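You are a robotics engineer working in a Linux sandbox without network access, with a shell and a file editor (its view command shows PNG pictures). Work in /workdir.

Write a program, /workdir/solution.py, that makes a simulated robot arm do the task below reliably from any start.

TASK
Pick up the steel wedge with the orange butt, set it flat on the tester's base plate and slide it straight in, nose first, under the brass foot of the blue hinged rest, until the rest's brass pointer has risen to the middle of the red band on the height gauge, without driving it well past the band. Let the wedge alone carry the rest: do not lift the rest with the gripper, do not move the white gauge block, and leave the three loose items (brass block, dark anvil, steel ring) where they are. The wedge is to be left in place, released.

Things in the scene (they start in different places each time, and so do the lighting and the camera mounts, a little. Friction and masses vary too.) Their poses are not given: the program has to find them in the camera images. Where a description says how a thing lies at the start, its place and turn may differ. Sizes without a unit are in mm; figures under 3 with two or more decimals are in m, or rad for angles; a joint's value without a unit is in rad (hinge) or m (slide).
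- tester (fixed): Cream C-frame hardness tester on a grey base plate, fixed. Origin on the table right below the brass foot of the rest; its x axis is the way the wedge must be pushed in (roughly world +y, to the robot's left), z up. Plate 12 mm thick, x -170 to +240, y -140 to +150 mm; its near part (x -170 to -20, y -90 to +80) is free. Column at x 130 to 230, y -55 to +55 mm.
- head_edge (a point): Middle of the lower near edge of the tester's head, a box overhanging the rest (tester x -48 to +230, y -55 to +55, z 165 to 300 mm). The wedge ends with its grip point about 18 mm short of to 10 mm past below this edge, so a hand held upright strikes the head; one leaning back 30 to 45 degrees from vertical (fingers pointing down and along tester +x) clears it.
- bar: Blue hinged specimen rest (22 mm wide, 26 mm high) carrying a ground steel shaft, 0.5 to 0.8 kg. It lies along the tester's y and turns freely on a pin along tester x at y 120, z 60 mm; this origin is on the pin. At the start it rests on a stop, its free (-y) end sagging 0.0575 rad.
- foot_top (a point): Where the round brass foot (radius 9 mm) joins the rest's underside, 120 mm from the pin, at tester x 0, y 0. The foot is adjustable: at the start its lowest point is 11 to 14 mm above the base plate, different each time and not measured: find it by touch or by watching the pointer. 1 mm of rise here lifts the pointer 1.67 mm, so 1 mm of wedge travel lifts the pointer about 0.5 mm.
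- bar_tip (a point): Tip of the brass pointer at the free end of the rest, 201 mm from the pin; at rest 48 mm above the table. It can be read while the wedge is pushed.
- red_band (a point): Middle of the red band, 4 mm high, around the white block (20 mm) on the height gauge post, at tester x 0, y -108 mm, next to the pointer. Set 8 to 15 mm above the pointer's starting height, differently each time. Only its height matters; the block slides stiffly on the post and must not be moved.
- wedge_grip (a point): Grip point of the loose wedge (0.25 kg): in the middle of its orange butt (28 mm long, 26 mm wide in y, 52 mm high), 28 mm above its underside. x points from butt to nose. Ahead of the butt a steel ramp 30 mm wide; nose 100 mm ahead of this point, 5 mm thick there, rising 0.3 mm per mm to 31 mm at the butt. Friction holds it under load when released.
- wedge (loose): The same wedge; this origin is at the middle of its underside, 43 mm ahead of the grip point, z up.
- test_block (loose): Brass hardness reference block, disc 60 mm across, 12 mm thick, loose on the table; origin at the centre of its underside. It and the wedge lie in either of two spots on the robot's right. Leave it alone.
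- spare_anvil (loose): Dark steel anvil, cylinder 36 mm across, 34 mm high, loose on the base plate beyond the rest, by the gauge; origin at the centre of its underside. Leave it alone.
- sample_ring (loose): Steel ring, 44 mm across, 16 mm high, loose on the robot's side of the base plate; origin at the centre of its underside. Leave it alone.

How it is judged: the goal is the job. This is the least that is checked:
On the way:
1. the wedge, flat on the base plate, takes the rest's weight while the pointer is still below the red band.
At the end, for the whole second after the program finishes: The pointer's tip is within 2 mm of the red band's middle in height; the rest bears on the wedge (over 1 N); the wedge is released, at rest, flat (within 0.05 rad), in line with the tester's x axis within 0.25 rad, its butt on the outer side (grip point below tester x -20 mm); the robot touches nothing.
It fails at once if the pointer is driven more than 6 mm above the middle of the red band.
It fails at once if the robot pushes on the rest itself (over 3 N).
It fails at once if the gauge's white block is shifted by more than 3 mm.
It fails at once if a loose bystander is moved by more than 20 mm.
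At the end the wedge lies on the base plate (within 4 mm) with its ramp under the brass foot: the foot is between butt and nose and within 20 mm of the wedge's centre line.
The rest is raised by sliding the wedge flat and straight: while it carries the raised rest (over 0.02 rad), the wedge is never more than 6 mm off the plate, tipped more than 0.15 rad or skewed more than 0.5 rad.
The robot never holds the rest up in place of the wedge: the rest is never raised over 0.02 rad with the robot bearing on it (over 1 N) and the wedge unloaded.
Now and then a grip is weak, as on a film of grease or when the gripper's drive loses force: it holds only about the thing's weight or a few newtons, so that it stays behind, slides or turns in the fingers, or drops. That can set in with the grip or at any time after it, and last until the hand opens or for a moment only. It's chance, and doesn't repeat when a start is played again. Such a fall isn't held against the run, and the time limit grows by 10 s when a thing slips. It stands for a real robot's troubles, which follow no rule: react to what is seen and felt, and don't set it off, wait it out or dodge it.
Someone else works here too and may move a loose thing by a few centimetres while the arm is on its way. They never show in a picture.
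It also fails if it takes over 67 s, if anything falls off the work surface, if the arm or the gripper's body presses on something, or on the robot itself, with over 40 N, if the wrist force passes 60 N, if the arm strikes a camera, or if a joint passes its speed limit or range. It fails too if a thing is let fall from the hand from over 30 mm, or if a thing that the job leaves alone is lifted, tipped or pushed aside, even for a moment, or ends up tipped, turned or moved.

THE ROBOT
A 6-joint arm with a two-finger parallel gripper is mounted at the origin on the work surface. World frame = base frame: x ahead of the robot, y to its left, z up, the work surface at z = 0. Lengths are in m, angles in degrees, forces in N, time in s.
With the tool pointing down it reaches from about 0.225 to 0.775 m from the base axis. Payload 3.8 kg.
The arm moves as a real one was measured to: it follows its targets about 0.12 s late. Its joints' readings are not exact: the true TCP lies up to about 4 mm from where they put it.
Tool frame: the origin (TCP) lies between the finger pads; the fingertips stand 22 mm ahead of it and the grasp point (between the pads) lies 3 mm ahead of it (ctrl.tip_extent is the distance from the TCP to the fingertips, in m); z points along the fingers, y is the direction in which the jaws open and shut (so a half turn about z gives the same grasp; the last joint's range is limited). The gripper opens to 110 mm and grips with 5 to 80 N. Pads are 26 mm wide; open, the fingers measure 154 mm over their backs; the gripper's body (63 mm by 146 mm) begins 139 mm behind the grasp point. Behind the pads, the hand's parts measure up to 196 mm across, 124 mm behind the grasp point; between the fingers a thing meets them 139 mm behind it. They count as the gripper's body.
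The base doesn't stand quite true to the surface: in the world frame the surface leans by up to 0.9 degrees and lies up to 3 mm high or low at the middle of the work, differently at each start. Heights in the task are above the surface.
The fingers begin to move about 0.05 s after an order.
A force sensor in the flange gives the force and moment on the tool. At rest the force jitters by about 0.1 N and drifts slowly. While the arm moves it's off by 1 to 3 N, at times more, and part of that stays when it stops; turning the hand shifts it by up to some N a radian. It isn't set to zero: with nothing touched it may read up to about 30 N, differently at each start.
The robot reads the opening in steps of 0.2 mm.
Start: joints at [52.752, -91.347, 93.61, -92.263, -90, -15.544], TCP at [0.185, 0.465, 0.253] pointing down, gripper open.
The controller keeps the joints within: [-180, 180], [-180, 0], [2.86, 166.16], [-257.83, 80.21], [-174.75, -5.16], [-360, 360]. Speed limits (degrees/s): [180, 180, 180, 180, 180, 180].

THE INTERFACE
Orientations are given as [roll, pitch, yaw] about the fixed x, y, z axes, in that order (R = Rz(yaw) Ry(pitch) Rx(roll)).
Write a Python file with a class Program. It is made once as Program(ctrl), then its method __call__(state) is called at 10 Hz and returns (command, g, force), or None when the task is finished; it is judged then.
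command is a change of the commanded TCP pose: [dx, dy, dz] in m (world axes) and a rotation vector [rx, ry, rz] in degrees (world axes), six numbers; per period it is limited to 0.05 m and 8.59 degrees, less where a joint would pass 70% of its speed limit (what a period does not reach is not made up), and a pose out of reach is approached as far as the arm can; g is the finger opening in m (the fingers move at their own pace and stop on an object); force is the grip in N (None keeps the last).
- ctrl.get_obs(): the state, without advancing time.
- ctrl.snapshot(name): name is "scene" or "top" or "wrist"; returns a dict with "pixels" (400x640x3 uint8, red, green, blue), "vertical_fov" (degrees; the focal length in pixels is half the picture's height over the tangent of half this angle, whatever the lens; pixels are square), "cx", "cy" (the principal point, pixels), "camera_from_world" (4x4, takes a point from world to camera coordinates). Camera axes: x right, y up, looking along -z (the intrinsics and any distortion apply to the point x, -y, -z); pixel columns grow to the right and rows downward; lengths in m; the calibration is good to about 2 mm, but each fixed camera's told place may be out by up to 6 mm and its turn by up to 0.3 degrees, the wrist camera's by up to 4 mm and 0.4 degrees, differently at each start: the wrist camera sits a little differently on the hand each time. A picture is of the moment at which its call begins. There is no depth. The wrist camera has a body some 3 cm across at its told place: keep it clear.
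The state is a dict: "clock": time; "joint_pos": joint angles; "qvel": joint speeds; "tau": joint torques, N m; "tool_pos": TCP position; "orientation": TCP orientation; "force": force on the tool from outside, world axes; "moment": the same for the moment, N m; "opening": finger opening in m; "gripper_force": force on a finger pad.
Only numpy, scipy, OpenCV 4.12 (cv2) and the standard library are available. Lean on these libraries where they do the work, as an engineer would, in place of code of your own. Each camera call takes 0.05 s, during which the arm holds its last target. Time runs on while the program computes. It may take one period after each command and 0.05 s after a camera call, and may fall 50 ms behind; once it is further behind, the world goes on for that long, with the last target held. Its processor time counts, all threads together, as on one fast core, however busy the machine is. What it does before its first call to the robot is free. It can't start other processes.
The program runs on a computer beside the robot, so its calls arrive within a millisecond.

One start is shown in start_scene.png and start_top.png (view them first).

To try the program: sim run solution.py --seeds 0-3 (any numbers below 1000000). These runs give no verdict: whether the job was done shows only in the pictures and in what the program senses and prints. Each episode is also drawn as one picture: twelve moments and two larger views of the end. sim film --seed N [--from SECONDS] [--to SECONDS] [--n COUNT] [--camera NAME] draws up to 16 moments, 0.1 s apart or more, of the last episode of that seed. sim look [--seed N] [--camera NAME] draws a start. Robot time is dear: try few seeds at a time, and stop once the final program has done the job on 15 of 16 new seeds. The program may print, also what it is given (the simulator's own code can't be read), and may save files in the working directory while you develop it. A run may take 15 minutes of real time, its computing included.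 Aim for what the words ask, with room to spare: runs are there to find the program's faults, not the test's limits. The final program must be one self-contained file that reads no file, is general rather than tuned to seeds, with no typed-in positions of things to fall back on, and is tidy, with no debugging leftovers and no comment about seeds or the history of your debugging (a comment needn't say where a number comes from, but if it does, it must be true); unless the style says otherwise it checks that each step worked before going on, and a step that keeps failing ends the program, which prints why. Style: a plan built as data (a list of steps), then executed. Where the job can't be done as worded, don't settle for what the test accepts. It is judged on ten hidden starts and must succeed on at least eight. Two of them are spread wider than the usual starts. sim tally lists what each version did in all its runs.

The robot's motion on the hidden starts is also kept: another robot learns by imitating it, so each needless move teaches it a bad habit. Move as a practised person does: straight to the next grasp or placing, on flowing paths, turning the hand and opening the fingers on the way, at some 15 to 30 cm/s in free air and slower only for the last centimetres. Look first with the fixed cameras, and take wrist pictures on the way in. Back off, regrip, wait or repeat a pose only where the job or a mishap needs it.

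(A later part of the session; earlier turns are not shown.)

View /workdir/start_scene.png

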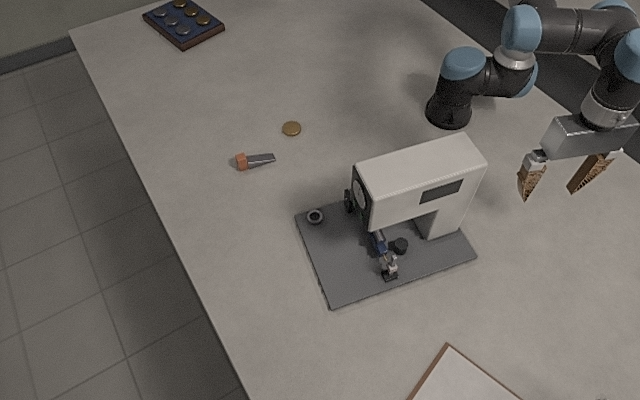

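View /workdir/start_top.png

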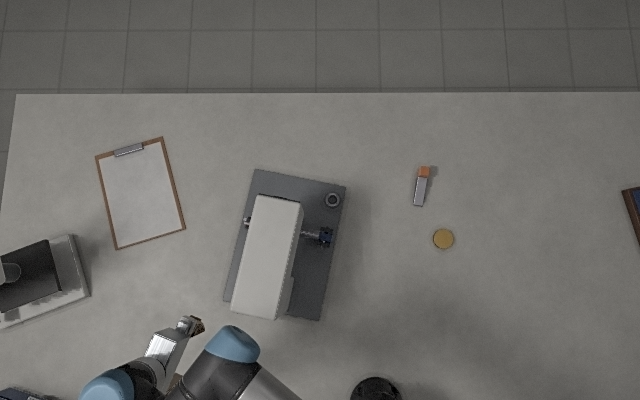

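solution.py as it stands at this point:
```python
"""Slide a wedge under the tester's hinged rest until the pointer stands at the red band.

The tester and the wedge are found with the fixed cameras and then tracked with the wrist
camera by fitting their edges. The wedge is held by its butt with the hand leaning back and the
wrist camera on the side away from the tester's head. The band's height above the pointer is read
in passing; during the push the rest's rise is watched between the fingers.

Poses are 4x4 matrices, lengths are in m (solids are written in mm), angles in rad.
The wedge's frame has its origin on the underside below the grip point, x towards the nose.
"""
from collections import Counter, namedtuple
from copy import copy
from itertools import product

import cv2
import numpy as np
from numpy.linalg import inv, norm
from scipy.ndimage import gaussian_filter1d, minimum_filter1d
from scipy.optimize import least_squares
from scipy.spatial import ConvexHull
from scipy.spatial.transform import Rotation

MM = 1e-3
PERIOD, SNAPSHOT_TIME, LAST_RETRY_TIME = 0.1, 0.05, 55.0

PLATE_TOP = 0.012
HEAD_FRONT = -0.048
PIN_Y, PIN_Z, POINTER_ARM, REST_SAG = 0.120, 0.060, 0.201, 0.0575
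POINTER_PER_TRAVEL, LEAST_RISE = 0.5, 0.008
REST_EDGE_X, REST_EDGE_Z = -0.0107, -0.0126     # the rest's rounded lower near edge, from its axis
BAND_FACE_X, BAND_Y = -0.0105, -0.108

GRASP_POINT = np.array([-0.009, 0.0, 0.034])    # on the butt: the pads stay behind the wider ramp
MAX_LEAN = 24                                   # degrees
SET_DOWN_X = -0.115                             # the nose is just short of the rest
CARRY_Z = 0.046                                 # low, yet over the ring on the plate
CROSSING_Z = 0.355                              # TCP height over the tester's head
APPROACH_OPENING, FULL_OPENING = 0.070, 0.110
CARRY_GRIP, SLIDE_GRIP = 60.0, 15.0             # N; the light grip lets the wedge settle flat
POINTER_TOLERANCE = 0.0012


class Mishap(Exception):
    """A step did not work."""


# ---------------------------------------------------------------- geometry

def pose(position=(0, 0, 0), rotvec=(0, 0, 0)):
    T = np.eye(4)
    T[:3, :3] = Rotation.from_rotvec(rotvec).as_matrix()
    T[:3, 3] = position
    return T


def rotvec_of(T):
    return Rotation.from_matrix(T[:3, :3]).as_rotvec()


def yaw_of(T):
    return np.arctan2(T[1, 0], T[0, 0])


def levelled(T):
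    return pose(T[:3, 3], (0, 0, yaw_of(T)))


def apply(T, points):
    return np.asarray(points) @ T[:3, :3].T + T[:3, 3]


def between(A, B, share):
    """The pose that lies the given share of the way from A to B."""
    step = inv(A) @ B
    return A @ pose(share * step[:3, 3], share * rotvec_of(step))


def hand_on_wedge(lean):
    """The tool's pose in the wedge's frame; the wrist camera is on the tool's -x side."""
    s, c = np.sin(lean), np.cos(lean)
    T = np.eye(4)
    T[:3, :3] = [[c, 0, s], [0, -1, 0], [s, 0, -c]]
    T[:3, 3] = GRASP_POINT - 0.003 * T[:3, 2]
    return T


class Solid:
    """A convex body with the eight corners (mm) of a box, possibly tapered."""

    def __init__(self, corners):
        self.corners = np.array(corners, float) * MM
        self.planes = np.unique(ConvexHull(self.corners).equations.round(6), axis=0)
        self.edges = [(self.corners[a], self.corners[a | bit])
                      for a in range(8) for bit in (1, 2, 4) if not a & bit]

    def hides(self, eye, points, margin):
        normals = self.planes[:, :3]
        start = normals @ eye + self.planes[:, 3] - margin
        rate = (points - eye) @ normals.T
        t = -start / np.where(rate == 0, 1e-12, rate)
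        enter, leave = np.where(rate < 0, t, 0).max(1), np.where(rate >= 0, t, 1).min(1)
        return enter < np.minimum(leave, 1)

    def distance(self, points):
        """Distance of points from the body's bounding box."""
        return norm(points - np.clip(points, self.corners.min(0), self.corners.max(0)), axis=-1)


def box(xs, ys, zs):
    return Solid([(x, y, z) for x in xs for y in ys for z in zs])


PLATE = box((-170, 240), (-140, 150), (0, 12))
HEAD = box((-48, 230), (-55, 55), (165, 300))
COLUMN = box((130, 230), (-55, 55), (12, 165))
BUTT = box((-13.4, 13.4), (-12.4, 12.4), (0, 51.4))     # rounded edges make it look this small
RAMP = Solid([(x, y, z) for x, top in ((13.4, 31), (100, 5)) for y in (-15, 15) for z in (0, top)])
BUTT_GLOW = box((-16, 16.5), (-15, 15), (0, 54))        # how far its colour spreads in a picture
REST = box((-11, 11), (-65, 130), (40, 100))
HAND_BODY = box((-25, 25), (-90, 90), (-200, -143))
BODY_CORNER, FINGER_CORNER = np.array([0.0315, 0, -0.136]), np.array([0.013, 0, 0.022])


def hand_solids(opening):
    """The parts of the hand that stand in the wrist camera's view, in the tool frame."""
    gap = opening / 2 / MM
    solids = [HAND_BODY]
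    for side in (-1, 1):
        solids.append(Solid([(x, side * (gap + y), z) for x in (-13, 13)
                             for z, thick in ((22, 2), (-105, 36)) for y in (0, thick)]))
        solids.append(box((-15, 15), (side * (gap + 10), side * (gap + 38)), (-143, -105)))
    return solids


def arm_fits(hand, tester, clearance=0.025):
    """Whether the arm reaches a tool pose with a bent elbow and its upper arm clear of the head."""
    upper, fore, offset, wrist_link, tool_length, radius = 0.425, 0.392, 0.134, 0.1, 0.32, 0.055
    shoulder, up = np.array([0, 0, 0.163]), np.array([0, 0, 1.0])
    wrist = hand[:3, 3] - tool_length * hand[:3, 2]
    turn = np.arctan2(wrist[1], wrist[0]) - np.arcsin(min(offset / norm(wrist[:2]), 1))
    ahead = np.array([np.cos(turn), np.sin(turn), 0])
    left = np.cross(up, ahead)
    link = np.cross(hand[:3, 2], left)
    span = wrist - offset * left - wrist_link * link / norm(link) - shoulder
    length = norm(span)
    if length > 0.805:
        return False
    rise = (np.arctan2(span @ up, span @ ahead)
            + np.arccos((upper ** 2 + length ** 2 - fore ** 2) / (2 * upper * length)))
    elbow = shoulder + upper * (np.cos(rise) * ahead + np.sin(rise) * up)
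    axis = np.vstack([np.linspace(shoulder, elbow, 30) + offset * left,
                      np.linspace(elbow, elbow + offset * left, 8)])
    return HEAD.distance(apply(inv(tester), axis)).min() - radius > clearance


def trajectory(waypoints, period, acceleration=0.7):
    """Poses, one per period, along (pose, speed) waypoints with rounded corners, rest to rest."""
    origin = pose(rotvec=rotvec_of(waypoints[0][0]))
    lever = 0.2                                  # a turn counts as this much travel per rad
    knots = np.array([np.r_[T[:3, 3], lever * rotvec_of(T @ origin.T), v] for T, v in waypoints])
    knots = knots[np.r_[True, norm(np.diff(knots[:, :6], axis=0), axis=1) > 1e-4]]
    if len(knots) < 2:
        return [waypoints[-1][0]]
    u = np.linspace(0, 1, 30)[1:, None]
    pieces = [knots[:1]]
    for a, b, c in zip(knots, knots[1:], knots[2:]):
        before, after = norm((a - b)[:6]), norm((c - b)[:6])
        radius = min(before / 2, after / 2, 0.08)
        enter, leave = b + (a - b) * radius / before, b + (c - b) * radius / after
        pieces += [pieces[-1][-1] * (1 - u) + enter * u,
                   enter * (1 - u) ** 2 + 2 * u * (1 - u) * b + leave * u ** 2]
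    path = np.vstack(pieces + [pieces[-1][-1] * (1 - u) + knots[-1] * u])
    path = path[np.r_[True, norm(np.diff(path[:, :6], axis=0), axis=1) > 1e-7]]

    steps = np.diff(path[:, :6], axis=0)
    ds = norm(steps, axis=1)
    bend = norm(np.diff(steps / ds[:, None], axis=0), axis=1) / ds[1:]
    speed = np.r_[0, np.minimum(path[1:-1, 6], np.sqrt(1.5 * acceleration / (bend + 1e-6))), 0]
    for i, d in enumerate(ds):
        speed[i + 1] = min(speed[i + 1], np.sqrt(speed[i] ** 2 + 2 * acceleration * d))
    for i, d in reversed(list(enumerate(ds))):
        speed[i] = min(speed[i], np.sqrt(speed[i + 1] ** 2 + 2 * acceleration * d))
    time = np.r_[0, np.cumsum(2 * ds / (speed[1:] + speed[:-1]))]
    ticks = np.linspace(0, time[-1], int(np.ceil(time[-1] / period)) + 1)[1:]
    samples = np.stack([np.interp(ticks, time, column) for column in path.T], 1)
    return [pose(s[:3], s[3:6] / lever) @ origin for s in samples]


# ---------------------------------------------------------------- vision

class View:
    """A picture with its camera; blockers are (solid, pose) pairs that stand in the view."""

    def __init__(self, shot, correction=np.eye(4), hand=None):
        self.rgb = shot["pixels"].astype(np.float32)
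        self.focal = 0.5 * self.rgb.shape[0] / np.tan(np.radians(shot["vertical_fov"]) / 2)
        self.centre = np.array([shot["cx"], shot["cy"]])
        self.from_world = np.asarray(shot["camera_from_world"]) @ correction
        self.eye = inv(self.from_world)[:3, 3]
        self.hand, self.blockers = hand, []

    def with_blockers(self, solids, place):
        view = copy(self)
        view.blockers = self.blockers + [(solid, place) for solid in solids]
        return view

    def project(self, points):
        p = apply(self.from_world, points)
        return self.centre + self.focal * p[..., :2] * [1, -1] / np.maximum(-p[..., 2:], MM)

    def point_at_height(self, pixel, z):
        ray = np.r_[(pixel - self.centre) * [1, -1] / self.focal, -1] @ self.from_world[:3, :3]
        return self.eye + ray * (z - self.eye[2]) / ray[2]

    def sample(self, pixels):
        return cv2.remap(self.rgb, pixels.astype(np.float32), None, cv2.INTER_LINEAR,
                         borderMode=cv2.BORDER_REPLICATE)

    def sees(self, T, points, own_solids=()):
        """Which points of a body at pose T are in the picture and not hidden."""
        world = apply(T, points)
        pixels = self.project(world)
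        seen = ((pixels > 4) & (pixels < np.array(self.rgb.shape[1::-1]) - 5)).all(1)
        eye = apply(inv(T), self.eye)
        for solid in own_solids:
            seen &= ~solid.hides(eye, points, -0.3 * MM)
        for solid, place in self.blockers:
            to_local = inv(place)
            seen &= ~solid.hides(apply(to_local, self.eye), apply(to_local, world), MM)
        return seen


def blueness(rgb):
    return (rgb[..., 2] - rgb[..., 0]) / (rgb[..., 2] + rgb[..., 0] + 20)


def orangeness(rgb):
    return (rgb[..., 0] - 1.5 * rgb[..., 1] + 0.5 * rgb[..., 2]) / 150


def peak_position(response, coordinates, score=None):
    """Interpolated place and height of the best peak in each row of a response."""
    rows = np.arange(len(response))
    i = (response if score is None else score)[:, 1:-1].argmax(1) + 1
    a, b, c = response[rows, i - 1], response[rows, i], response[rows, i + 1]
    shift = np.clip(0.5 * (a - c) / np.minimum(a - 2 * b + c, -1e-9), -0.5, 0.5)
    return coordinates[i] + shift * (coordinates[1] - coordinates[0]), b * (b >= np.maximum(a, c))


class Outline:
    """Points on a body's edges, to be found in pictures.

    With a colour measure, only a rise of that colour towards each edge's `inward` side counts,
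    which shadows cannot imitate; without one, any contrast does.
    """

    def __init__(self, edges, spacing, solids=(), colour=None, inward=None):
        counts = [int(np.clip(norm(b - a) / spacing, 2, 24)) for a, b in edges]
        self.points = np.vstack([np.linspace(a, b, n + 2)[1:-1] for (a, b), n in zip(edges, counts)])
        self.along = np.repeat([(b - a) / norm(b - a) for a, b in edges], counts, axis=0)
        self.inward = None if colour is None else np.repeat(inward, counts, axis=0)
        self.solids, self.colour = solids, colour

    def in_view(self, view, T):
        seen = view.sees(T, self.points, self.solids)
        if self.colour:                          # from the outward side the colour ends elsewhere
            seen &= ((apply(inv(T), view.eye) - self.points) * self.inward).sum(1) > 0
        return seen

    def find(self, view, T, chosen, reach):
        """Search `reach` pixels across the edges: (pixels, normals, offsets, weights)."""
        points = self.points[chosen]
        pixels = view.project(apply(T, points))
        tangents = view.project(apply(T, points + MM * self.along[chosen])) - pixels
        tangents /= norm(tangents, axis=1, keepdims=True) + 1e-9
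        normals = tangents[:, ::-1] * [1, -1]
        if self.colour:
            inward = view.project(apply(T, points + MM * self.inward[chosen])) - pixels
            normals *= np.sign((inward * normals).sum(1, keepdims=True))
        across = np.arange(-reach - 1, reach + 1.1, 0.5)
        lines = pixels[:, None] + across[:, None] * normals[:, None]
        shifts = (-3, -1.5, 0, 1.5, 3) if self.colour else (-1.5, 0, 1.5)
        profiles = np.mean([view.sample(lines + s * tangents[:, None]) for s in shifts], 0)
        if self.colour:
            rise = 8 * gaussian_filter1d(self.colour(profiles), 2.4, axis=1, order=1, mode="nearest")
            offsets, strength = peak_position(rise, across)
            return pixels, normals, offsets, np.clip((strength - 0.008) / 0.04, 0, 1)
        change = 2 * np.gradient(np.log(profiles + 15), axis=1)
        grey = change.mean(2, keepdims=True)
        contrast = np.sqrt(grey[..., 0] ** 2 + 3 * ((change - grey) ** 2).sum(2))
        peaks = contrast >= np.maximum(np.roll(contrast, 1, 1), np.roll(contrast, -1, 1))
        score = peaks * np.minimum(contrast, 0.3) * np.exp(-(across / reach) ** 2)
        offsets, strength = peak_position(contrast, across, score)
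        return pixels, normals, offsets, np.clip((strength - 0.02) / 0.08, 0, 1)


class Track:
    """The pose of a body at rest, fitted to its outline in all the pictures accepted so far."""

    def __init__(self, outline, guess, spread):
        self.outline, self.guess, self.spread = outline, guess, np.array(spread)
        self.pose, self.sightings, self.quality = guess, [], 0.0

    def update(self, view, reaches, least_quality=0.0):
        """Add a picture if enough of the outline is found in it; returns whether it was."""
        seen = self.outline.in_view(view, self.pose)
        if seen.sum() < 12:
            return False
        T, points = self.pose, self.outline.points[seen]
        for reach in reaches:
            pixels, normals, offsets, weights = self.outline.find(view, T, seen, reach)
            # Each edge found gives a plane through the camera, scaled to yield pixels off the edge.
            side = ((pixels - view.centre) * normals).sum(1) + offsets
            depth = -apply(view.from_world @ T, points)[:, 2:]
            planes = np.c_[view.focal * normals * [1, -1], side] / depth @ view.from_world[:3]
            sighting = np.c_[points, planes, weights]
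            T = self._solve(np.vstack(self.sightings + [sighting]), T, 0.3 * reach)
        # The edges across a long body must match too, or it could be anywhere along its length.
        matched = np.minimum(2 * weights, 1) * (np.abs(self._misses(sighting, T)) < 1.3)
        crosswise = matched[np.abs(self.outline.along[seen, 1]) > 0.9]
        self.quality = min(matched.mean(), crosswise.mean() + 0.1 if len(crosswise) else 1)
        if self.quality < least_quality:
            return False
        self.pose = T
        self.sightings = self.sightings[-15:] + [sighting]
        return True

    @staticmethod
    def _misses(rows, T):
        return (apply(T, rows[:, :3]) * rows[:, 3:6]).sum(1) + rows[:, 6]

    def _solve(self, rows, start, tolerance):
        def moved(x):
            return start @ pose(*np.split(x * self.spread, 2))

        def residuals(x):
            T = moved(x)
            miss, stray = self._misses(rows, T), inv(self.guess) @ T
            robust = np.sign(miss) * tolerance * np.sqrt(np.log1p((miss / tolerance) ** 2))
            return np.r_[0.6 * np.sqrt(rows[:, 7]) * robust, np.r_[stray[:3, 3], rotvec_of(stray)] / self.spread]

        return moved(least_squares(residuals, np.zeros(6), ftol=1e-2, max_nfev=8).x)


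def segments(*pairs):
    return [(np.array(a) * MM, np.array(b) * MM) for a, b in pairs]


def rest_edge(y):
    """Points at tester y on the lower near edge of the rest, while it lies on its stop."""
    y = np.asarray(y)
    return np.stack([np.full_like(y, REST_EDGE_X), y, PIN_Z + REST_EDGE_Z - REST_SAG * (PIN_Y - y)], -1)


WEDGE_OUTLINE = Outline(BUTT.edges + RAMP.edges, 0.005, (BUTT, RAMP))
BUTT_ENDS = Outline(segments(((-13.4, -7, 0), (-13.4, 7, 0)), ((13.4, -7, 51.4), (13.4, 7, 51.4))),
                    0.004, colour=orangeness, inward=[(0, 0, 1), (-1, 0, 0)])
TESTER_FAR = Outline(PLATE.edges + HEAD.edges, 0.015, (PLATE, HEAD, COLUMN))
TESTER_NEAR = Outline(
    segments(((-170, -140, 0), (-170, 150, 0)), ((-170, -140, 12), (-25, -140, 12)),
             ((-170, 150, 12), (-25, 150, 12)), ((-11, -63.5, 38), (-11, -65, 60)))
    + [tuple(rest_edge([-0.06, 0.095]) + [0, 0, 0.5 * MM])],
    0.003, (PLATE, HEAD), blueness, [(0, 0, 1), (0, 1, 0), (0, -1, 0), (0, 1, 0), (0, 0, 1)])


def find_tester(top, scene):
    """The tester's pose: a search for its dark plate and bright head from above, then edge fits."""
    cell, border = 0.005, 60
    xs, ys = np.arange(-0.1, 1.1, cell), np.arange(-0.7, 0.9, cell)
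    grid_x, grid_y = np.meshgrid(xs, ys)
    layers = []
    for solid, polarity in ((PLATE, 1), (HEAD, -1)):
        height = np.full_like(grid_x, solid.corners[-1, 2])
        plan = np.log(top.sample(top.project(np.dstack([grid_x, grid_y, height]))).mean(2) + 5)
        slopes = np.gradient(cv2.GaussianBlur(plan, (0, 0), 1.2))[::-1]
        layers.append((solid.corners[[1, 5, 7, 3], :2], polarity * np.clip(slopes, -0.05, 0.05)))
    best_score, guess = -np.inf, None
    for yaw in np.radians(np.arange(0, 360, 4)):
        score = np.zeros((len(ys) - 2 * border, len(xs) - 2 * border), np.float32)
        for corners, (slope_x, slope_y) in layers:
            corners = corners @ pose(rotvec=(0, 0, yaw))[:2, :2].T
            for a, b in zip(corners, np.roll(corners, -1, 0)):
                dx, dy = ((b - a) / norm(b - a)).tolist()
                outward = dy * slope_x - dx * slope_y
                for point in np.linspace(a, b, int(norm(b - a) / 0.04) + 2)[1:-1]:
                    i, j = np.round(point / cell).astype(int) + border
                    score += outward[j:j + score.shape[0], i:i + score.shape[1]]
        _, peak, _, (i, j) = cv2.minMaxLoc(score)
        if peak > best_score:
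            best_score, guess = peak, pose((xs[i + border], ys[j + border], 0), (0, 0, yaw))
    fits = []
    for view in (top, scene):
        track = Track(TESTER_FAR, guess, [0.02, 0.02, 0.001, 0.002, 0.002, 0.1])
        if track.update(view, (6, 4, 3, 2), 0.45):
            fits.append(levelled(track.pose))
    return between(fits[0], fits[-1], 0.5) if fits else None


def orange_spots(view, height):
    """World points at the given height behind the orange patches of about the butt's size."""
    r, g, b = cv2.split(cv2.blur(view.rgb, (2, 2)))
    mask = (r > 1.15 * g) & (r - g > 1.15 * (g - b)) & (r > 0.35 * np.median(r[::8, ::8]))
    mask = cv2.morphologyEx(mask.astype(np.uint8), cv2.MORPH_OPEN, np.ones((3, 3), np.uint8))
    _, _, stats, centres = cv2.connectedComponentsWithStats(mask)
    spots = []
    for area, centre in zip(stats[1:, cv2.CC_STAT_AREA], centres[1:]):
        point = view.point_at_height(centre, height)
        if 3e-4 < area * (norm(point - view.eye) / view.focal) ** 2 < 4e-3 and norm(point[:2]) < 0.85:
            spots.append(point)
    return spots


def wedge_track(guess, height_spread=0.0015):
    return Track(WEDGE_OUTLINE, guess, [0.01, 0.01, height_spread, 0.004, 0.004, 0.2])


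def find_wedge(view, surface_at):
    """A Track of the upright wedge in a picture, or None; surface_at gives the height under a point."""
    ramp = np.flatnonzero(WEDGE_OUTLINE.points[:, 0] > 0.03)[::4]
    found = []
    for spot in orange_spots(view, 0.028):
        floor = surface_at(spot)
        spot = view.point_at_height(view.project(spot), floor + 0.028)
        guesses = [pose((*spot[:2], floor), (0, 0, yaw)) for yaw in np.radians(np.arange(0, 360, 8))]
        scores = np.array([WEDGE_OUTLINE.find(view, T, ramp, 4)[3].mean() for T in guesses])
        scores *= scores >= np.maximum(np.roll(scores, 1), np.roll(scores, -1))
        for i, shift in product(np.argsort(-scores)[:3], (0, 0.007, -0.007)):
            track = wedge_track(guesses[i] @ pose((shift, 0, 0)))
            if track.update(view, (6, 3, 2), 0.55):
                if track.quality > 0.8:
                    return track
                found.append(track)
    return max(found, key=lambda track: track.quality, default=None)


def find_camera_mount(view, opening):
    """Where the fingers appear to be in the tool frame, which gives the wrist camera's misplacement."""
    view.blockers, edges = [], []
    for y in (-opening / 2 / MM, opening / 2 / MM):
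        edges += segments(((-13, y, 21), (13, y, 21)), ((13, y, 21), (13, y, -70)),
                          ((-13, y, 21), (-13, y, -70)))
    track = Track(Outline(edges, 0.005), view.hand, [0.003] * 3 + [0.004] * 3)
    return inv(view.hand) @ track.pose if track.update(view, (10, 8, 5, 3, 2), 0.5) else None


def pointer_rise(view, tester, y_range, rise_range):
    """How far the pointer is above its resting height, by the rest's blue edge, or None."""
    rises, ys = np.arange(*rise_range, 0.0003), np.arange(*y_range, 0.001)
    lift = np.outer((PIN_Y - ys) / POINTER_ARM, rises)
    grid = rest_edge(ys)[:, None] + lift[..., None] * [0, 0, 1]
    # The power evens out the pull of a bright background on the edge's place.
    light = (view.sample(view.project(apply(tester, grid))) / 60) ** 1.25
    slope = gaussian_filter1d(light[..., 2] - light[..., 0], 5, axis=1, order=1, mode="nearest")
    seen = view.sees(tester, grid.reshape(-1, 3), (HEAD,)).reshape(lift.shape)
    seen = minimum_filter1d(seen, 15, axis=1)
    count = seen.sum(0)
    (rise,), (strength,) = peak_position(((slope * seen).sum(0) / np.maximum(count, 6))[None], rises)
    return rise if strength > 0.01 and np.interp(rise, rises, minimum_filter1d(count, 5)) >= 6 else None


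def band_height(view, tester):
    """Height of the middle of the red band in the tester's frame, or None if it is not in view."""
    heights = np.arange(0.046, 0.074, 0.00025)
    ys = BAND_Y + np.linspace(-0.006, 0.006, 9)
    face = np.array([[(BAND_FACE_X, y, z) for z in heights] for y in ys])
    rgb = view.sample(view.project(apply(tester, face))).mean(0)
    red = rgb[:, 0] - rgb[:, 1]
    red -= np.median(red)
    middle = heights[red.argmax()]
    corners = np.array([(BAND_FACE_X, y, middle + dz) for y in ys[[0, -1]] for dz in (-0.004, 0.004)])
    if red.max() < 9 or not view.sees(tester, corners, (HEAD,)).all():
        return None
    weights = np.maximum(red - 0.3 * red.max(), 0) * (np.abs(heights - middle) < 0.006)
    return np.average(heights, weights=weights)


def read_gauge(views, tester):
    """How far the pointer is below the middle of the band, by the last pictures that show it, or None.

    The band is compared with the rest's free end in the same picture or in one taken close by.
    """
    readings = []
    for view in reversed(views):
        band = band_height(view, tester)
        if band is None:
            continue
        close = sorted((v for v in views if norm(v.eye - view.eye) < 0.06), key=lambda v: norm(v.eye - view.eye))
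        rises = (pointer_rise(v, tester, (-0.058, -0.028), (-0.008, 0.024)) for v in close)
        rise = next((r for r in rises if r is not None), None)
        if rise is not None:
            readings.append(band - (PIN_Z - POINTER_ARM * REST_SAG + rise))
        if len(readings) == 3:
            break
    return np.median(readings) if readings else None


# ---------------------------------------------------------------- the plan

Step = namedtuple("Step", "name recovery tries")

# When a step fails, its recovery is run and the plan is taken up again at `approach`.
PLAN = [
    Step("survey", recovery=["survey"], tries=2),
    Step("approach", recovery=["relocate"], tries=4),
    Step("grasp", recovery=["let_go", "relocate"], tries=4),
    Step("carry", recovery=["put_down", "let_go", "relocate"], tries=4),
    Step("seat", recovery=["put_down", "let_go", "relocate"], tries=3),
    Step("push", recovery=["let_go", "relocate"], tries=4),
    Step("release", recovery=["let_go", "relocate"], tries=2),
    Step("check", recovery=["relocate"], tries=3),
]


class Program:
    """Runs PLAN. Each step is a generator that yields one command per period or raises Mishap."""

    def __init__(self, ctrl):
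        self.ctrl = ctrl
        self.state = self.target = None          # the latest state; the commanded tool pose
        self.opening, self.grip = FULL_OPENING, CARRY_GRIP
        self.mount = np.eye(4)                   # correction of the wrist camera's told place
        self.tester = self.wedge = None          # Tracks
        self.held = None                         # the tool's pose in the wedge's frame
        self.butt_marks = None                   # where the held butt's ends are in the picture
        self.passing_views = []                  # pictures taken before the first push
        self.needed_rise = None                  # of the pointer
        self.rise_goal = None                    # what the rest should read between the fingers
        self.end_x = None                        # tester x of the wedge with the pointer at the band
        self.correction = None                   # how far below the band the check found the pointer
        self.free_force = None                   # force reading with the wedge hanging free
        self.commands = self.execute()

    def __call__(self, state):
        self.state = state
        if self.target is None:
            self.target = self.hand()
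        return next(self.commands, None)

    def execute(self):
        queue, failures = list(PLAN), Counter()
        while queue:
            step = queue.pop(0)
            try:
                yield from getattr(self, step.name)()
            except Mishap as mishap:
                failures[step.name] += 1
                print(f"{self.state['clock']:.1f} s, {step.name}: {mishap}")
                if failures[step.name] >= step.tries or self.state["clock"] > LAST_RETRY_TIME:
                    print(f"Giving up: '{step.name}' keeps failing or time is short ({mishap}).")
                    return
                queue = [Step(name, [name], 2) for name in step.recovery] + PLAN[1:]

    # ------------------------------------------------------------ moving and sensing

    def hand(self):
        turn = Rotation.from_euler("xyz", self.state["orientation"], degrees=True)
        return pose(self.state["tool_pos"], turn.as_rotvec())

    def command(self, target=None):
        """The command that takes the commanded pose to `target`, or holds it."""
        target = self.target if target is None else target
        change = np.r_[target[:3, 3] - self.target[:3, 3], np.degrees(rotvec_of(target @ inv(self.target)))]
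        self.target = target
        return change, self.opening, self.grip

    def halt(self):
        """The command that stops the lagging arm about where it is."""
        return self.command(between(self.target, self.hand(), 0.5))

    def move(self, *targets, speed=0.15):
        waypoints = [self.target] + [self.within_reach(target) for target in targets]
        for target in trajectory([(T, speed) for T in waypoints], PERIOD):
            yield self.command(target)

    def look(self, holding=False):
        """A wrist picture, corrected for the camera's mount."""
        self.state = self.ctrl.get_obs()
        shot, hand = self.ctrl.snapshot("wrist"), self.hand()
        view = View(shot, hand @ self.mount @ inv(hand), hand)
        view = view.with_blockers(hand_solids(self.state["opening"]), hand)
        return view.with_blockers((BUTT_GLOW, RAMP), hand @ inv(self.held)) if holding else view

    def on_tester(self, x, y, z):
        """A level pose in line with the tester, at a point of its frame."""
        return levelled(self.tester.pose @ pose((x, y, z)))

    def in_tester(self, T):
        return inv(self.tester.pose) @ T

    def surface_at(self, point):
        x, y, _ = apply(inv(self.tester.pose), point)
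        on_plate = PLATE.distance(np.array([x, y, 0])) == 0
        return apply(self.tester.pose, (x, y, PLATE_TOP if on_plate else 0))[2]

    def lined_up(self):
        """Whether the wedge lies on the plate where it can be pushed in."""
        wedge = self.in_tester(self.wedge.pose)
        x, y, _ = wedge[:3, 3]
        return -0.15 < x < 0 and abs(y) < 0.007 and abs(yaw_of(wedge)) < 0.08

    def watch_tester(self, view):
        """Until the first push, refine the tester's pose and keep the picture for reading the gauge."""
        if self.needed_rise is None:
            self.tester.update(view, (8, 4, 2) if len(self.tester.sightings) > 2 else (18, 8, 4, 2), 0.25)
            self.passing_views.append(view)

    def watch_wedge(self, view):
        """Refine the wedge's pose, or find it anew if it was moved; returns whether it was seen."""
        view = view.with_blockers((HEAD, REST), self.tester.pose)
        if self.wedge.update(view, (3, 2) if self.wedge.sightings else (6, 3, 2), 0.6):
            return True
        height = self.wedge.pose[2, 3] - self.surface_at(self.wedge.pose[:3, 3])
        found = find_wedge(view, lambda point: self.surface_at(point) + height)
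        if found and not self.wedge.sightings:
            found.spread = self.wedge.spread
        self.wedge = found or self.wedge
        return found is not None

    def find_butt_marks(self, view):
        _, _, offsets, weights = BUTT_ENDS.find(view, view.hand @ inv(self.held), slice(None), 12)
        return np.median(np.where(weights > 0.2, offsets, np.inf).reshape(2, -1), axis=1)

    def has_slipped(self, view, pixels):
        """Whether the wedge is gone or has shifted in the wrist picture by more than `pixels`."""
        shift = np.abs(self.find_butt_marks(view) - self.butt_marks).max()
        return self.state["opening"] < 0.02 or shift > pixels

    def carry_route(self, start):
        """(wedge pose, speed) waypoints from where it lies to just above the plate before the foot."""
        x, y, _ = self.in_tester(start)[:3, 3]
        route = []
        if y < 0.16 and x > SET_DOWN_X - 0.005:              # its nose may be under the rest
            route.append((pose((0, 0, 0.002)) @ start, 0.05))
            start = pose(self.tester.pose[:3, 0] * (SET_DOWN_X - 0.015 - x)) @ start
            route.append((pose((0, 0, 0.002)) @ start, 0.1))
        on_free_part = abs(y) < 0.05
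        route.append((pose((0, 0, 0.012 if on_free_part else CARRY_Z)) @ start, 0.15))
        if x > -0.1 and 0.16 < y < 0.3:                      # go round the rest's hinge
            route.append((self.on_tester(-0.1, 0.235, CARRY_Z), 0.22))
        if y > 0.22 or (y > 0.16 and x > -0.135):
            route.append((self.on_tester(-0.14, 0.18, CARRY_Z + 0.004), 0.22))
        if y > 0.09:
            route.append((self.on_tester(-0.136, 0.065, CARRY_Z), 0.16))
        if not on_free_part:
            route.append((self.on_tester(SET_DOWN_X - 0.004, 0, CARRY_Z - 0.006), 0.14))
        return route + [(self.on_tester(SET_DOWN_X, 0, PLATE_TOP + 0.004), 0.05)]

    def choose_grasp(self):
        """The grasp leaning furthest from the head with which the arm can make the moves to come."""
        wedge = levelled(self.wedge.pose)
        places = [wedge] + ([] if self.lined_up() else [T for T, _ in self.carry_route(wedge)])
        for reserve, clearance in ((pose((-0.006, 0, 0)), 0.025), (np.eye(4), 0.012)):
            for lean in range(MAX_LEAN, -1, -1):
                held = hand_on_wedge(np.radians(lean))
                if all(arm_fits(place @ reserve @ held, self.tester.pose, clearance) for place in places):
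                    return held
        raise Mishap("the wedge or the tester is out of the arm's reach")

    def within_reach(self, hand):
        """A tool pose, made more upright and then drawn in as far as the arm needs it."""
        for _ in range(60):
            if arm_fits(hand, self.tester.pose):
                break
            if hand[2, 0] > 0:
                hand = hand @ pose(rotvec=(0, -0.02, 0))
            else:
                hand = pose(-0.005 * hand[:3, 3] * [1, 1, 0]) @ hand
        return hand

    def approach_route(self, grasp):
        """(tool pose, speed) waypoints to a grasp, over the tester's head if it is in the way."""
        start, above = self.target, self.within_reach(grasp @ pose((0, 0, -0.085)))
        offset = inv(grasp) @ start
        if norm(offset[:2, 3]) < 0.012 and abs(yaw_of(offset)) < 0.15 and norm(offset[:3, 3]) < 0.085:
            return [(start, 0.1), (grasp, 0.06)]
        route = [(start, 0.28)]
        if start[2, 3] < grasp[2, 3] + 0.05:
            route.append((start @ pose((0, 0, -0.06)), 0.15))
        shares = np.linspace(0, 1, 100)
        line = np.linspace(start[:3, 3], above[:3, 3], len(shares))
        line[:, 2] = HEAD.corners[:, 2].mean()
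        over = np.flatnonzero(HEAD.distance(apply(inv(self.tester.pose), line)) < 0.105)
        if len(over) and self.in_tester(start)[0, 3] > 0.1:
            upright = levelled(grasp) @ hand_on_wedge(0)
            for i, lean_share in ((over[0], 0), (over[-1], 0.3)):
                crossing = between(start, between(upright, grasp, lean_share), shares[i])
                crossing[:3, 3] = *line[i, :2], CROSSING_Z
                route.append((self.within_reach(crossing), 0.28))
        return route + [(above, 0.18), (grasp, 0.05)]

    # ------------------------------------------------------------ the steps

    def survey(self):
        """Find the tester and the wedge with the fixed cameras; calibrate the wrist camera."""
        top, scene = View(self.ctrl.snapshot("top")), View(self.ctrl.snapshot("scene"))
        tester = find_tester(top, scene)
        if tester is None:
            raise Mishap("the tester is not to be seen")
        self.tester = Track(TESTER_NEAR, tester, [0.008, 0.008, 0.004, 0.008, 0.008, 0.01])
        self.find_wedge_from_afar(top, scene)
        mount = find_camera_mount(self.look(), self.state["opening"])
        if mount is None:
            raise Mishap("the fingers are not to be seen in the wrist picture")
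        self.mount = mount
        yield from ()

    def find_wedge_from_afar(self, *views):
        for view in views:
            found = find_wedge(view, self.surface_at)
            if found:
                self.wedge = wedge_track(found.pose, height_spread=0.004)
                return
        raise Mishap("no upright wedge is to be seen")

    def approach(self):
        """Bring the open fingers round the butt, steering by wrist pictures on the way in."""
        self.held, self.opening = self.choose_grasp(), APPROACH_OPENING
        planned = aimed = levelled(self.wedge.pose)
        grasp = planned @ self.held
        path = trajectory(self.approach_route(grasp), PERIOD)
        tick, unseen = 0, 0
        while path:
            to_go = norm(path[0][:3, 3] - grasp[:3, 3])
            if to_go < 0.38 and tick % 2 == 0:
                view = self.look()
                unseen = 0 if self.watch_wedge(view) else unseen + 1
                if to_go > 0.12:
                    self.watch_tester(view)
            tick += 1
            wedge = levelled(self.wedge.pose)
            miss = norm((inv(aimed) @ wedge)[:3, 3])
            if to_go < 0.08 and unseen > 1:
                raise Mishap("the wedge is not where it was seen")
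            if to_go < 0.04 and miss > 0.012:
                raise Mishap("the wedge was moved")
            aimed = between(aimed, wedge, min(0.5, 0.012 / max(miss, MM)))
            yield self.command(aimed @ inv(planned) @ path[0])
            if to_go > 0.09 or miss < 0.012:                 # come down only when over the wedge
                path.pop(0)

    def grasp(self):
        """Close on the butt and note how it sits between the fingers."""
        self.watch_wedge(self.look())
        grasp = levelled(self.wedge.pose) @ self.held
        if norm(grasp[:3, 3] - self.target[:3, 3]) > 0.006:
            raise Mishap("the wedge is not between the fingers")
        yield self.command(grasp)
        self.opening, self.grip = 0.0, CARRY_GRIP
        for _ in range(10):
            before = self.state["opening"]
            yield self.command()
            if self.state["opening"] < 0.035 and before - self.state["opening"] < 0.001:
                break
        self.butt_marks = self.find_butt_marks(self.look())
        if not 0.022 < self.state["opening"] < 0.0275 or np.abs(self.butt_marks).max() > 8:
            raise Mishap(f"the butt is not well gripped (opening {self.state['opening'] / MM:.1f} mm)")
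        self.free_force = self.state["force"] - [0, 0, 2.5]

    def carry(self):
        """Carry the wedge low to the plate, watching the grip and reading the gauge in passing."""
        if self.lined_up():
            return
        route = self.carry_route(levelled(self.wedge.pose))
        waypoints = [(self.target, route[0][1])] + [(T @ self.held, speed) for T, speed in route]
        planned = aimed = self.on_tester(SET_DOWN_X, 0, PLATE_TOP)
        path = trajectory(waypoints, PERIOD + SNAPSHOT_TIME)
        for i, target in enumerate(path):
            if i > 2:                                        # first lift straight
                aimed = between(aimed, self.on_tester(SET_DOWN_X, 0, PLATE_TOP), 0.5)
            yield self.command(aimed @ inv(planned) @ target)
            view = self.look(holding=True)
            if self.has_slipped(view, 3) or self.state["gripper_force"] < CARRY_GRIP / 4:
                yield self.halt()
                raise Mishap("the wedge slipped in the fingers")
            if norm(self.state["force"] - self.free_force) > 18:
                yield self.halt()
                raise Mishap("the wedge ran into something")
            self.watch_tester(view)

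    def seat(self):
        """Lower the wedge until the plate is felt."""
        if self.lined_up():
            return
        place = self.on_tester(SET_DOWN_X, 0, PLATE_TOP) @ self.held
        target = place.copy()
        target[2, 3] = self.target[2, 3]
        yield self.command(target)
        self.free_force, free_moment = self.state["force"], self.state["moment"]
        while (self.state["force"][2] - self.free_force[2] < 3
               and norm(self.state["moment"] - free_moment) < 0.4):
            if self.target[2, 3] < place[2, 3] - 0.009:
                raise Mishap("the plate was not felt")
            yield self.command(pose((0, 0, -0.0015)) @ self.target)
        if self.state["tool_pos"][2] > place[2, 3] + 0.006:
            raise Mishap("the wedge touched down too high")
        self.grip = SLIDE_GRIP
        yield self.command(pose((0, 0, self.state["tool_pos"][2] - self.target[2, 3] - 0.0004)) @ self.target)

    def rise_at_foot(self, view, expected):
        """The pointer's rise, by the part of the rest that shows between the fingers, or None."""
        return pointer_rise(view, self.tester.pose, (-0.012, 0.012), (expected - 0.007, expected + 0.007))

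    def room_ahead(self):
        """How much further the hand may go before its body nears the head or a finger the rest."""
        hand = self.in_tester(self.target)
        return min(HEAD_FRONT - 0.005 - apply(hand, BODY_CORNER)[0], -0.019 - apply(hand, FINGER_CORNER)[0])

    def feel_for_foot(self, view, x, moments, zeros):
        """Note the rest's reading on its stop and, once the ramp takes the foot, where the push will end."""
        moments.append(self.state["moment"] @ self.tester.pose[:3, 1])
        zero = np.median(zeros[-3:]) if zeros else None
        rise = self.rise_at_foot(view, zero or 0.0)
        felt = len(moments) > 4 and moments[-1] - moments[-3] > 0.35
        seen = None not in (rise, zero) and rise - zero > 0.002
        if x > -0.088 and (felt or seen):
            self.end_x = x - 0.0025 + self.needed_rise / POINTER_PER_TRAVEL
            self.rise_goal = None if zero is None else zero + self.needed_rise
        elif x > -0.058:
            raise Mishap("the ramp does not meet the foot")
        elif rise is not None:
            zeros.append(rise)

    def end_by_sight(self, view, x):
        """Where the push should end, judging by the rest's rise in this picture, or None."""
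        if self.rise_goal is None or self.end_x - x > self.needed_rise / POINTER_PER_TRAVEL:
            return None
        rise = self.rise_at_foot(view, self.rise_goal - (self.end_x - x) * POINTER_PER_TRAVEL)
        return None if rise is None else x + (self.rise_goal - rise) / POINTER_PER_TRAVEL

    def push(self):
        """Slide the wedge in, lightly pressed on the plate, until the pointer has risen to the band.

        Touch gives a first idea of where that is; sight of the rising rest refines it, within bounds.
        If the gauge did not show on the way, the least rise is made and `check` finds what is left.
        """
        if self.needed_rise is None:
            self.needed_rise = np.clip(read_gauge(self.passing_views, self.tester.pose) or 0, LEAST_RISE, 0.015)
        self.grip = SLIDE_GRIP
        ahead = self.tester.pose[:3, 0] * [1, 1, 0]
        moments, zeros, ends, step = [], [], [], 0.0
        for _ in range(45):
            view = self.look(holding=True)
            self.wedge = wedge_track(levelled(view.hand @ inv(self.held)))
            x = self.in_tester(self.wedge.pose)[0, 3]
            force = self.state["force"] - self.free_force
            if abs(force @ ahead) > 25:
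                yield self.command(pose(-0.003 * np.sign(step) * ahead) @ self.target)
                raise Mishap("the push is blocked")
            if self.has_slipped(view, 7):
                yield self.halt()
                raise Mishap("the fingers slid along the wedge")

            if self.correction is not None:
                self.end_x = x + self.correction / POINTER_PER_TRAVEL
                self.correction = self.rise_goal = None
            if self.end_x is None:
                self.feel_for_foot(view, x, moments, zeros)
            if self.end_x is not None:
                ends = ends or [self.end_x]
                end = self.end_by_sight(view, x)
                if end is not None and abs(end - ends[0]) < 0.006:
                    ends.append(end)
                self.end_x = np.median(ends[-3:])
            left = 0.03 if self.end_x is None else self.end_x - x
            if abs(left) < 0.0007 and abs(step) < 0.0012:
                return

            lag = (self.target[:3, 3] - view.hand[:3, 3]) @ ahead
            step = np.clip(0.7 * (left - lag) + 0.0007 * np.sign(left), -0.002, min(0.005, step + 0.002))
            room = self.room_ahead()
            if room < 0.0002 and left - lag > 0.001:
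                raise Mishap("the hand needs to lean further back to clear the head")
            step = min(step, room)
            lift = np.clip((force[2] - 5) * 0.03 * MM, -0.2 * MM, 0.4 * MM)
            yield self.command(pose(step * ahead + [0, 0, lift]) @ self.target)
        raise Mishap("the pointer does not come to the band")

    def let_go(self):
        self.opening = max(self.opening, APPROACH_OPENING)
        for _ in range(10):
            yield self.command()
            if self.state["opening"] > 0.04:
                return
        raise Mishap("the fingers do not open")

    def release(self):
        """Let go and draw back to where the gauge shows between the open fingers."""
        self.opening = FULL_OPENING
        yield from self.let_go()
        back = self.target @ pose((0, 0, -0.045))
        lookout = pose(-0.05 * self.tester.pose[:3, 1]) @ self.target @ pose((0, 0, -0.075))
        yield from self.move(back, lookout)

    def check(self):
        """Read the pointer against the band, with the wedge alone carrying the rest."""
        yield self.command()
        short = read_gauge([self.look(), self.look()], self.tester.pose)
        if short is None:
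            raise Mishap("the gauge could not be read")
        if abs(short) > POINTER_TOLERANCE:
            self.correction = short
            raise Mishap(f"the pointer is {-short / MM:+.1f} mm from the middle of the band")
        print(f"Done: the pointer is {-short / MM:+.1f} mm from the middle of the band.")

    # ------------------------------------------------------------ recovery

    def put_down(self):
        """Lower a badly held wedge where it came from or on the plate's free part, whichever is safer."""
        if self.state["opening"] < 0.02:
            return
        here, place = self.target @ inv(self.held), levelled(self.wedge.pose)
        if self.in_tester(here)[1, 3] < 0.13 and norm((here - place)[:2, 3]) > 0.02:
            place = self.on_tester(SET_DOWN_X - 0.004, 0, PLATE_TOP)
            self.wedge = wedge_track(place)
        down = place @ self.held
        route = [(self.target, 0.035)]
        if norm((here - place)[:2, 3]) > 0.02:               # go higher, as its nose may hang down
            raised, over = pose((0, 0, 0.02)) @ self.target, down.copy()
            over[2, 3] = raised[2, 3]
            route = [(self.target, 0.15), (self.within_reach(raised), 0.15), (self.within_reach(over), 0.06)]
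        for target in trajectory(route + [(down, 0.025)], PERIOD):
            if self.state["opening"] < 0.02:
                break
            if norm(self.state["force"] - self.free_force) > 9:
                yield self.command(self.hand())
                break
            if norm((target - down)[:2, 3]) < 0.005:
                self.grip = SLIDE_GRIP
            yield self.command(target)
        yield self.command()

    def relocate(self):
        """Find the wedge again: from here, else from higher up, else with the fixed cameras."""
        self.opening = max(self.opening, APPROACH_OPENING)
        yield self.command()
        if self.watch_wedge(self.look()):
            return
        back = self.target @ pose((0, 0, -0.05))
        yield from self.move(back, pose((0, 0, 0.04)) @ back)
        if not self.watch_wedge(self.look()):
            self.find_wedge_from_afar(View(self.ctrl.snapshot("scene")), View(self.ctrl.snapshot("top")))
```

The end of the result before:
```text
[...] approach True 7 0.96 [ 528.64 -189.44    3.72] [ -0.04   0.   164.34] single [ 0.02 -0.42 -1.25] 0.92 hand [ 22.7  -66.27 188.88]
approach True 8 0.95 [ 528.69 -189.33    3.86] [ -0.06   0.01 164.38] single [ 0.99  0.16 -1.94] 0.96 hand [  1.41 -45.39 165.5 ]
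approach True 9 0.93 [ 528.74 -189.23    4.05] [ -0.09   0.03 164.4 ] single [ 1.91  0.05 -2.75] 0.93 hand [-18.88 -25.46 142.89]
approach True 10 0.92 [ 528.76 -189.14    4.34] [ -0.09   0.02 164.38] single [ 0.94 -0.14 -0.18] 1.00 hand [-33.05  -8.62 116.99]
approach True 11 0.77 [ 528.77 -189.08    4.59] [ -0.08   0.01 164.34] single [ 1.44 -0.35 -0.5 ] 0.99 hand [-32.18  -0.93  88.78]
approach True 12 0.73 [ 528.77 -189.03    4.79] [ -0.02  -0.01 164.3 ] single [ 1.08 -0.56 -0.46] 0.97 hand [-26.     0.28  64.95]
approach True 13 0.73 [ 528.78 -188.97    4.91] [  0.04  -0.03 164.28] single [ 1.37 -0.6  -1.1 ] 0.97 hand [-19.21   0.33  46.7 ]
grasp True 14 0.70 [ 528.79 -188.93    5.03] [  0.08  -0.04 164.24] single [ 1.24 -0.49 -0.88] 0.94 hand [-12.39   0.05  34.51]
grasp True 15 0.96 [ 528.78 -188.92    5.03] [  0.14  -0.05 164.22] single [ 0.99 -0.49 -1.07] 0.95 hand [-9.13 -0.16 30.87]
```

```bash
cd /workdir; python3 - <<'E'
s=open('solution.py').read()
a='''        self.sightings = self.sightings[-15:] + [sighting]
'''
assert a in s
s=s.replace(a,'''        self.sightings = self.sightings[-15:] + [sighting]
        for rows in self.sightings:              # older pictures, from further away, count for less
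            rows[:, 7] *= 0.88
''')
open('solution.py','w').write(s)
E
cat solution.py devtail.py > dev.py; sim run dev.py --seeds 8-11
```

```text
seed 8: ran (15.12 s, 0.23 s of it while the program computed)
  peaks (forces smoothed over 0.04 s; joint_speed as a share of its limit): {'wrist_N': 18.5, 'joint_speed': 0.22}; upsets: ['wedge was moved 16 mm at 4.0 s']
  printed:
    log 7
    Done: the pointer is +0.3 mm from the middle of the band.
    survey 0.0, approach 0.3, grasp 5.9, carry 6.4, seat 9.8, push 10.4, release 12.5, check 13.6
    tester [479.9 256.1   0.8] -179 corr [ 9.  -6.8  0.8] lean 24 need 8.8 read 8.8 goal 9.6 wedge [-59.1   0.   14. ] marks [0.7 0.1]
seed 9: ran (22.3 s, 0.2 s of it while the program computed)
  peaks (forces smoothed over 0.04 s; joint_speed as a share of its limit): {'wrist_N': 9.05, 'joint_speed': 0.41}; upsets: ['wedge was moved 22 mm at 3.7 s']
  printed:
    log 8
    12.9 s, check: the gauge could not be read
    16.8 s, check: the gauge could not be read
    20.9 s, check: the gauge could not be read
    Giving up: 'check' keeps failing or time is short (the gauge could not be read).
    survey 0.0, approach 0.2, grasp 5.3, carry 5.8, seat 9.2, push 9.7, release 11.7, check 12.8, relocate 12.9, approach 13.1, grasp 14.9, carry 15.3, seat 15.3, push 15.3, release 15.4, check 16.6, relocate 16.8, approach 16.9, grasp 18.8, carry 19.2, seat 19.2, push 19.2, release 19.6, check 20.8
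    tester [622.1 213.8  -1.5] -179 corr [ 8.5  1.1 -1.2] lean 24 need 8.0 read None goal 8.9 wedge [-67.6   1.   14.2] marks [0.8 0. ]
seed 10: ran (14.38 s, 0.13 s of it while the program computed)
  peaks (forces smoothed over 0.04 s; joint_speed as a share of its limit): {'wrist_N': 14.96, 'joint_speed': 0.24}
  printed:
    log 6
    Done: the pointer is +0.3 mm from the middle of the band.
    survey 0.0, approach 0.2, grasp 5.7, carry 6.1, seat 8.5, push 9.2, release 11.7, check 12.9
    tester [557.6 161.5   1.3] 165 corr [8.7 0.4 1.5] lean 24 need 14.1 read 14.1 goal 13.5 wedge [-46.9  -0.   12.5] marks [0.3 0.1]
seed 11: ran (14.42 s, 0.17 s of it while the program computed)
  peaks (forces smoothed over 0.04 s; joint_speed as a share of its limit): {'wrist_N': 12.82, 'joint_speed': 0.22}
  printed:
    log 5
    Done: the pointer is -0.0 mm from the middle of the band.
    survey 0.0, approach 0.3, grasp 5.7, carry 6.1, seat 9.1, push 9.7, release 11.8, check 12.9
    tester [565.1 176.   -2.9] 162 corr [ 3.2 -4.9 -2.8] lean 24 need 8.3 read 8.3 goal 9.7 wedge [-61.    0.1  12.8] marks [ 2.6 -1.7]
seed 8 drawn, picture: /workdir/pics/film_21_8.png
seed 9 drawn, picture: /workdir/pics/film_21_9.png
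seed 10 drawn, picture: /workdir/pics/film_21_10.png
seed 11 drawn, picture: /workdir/pics/film_21_11.png
4 run
```

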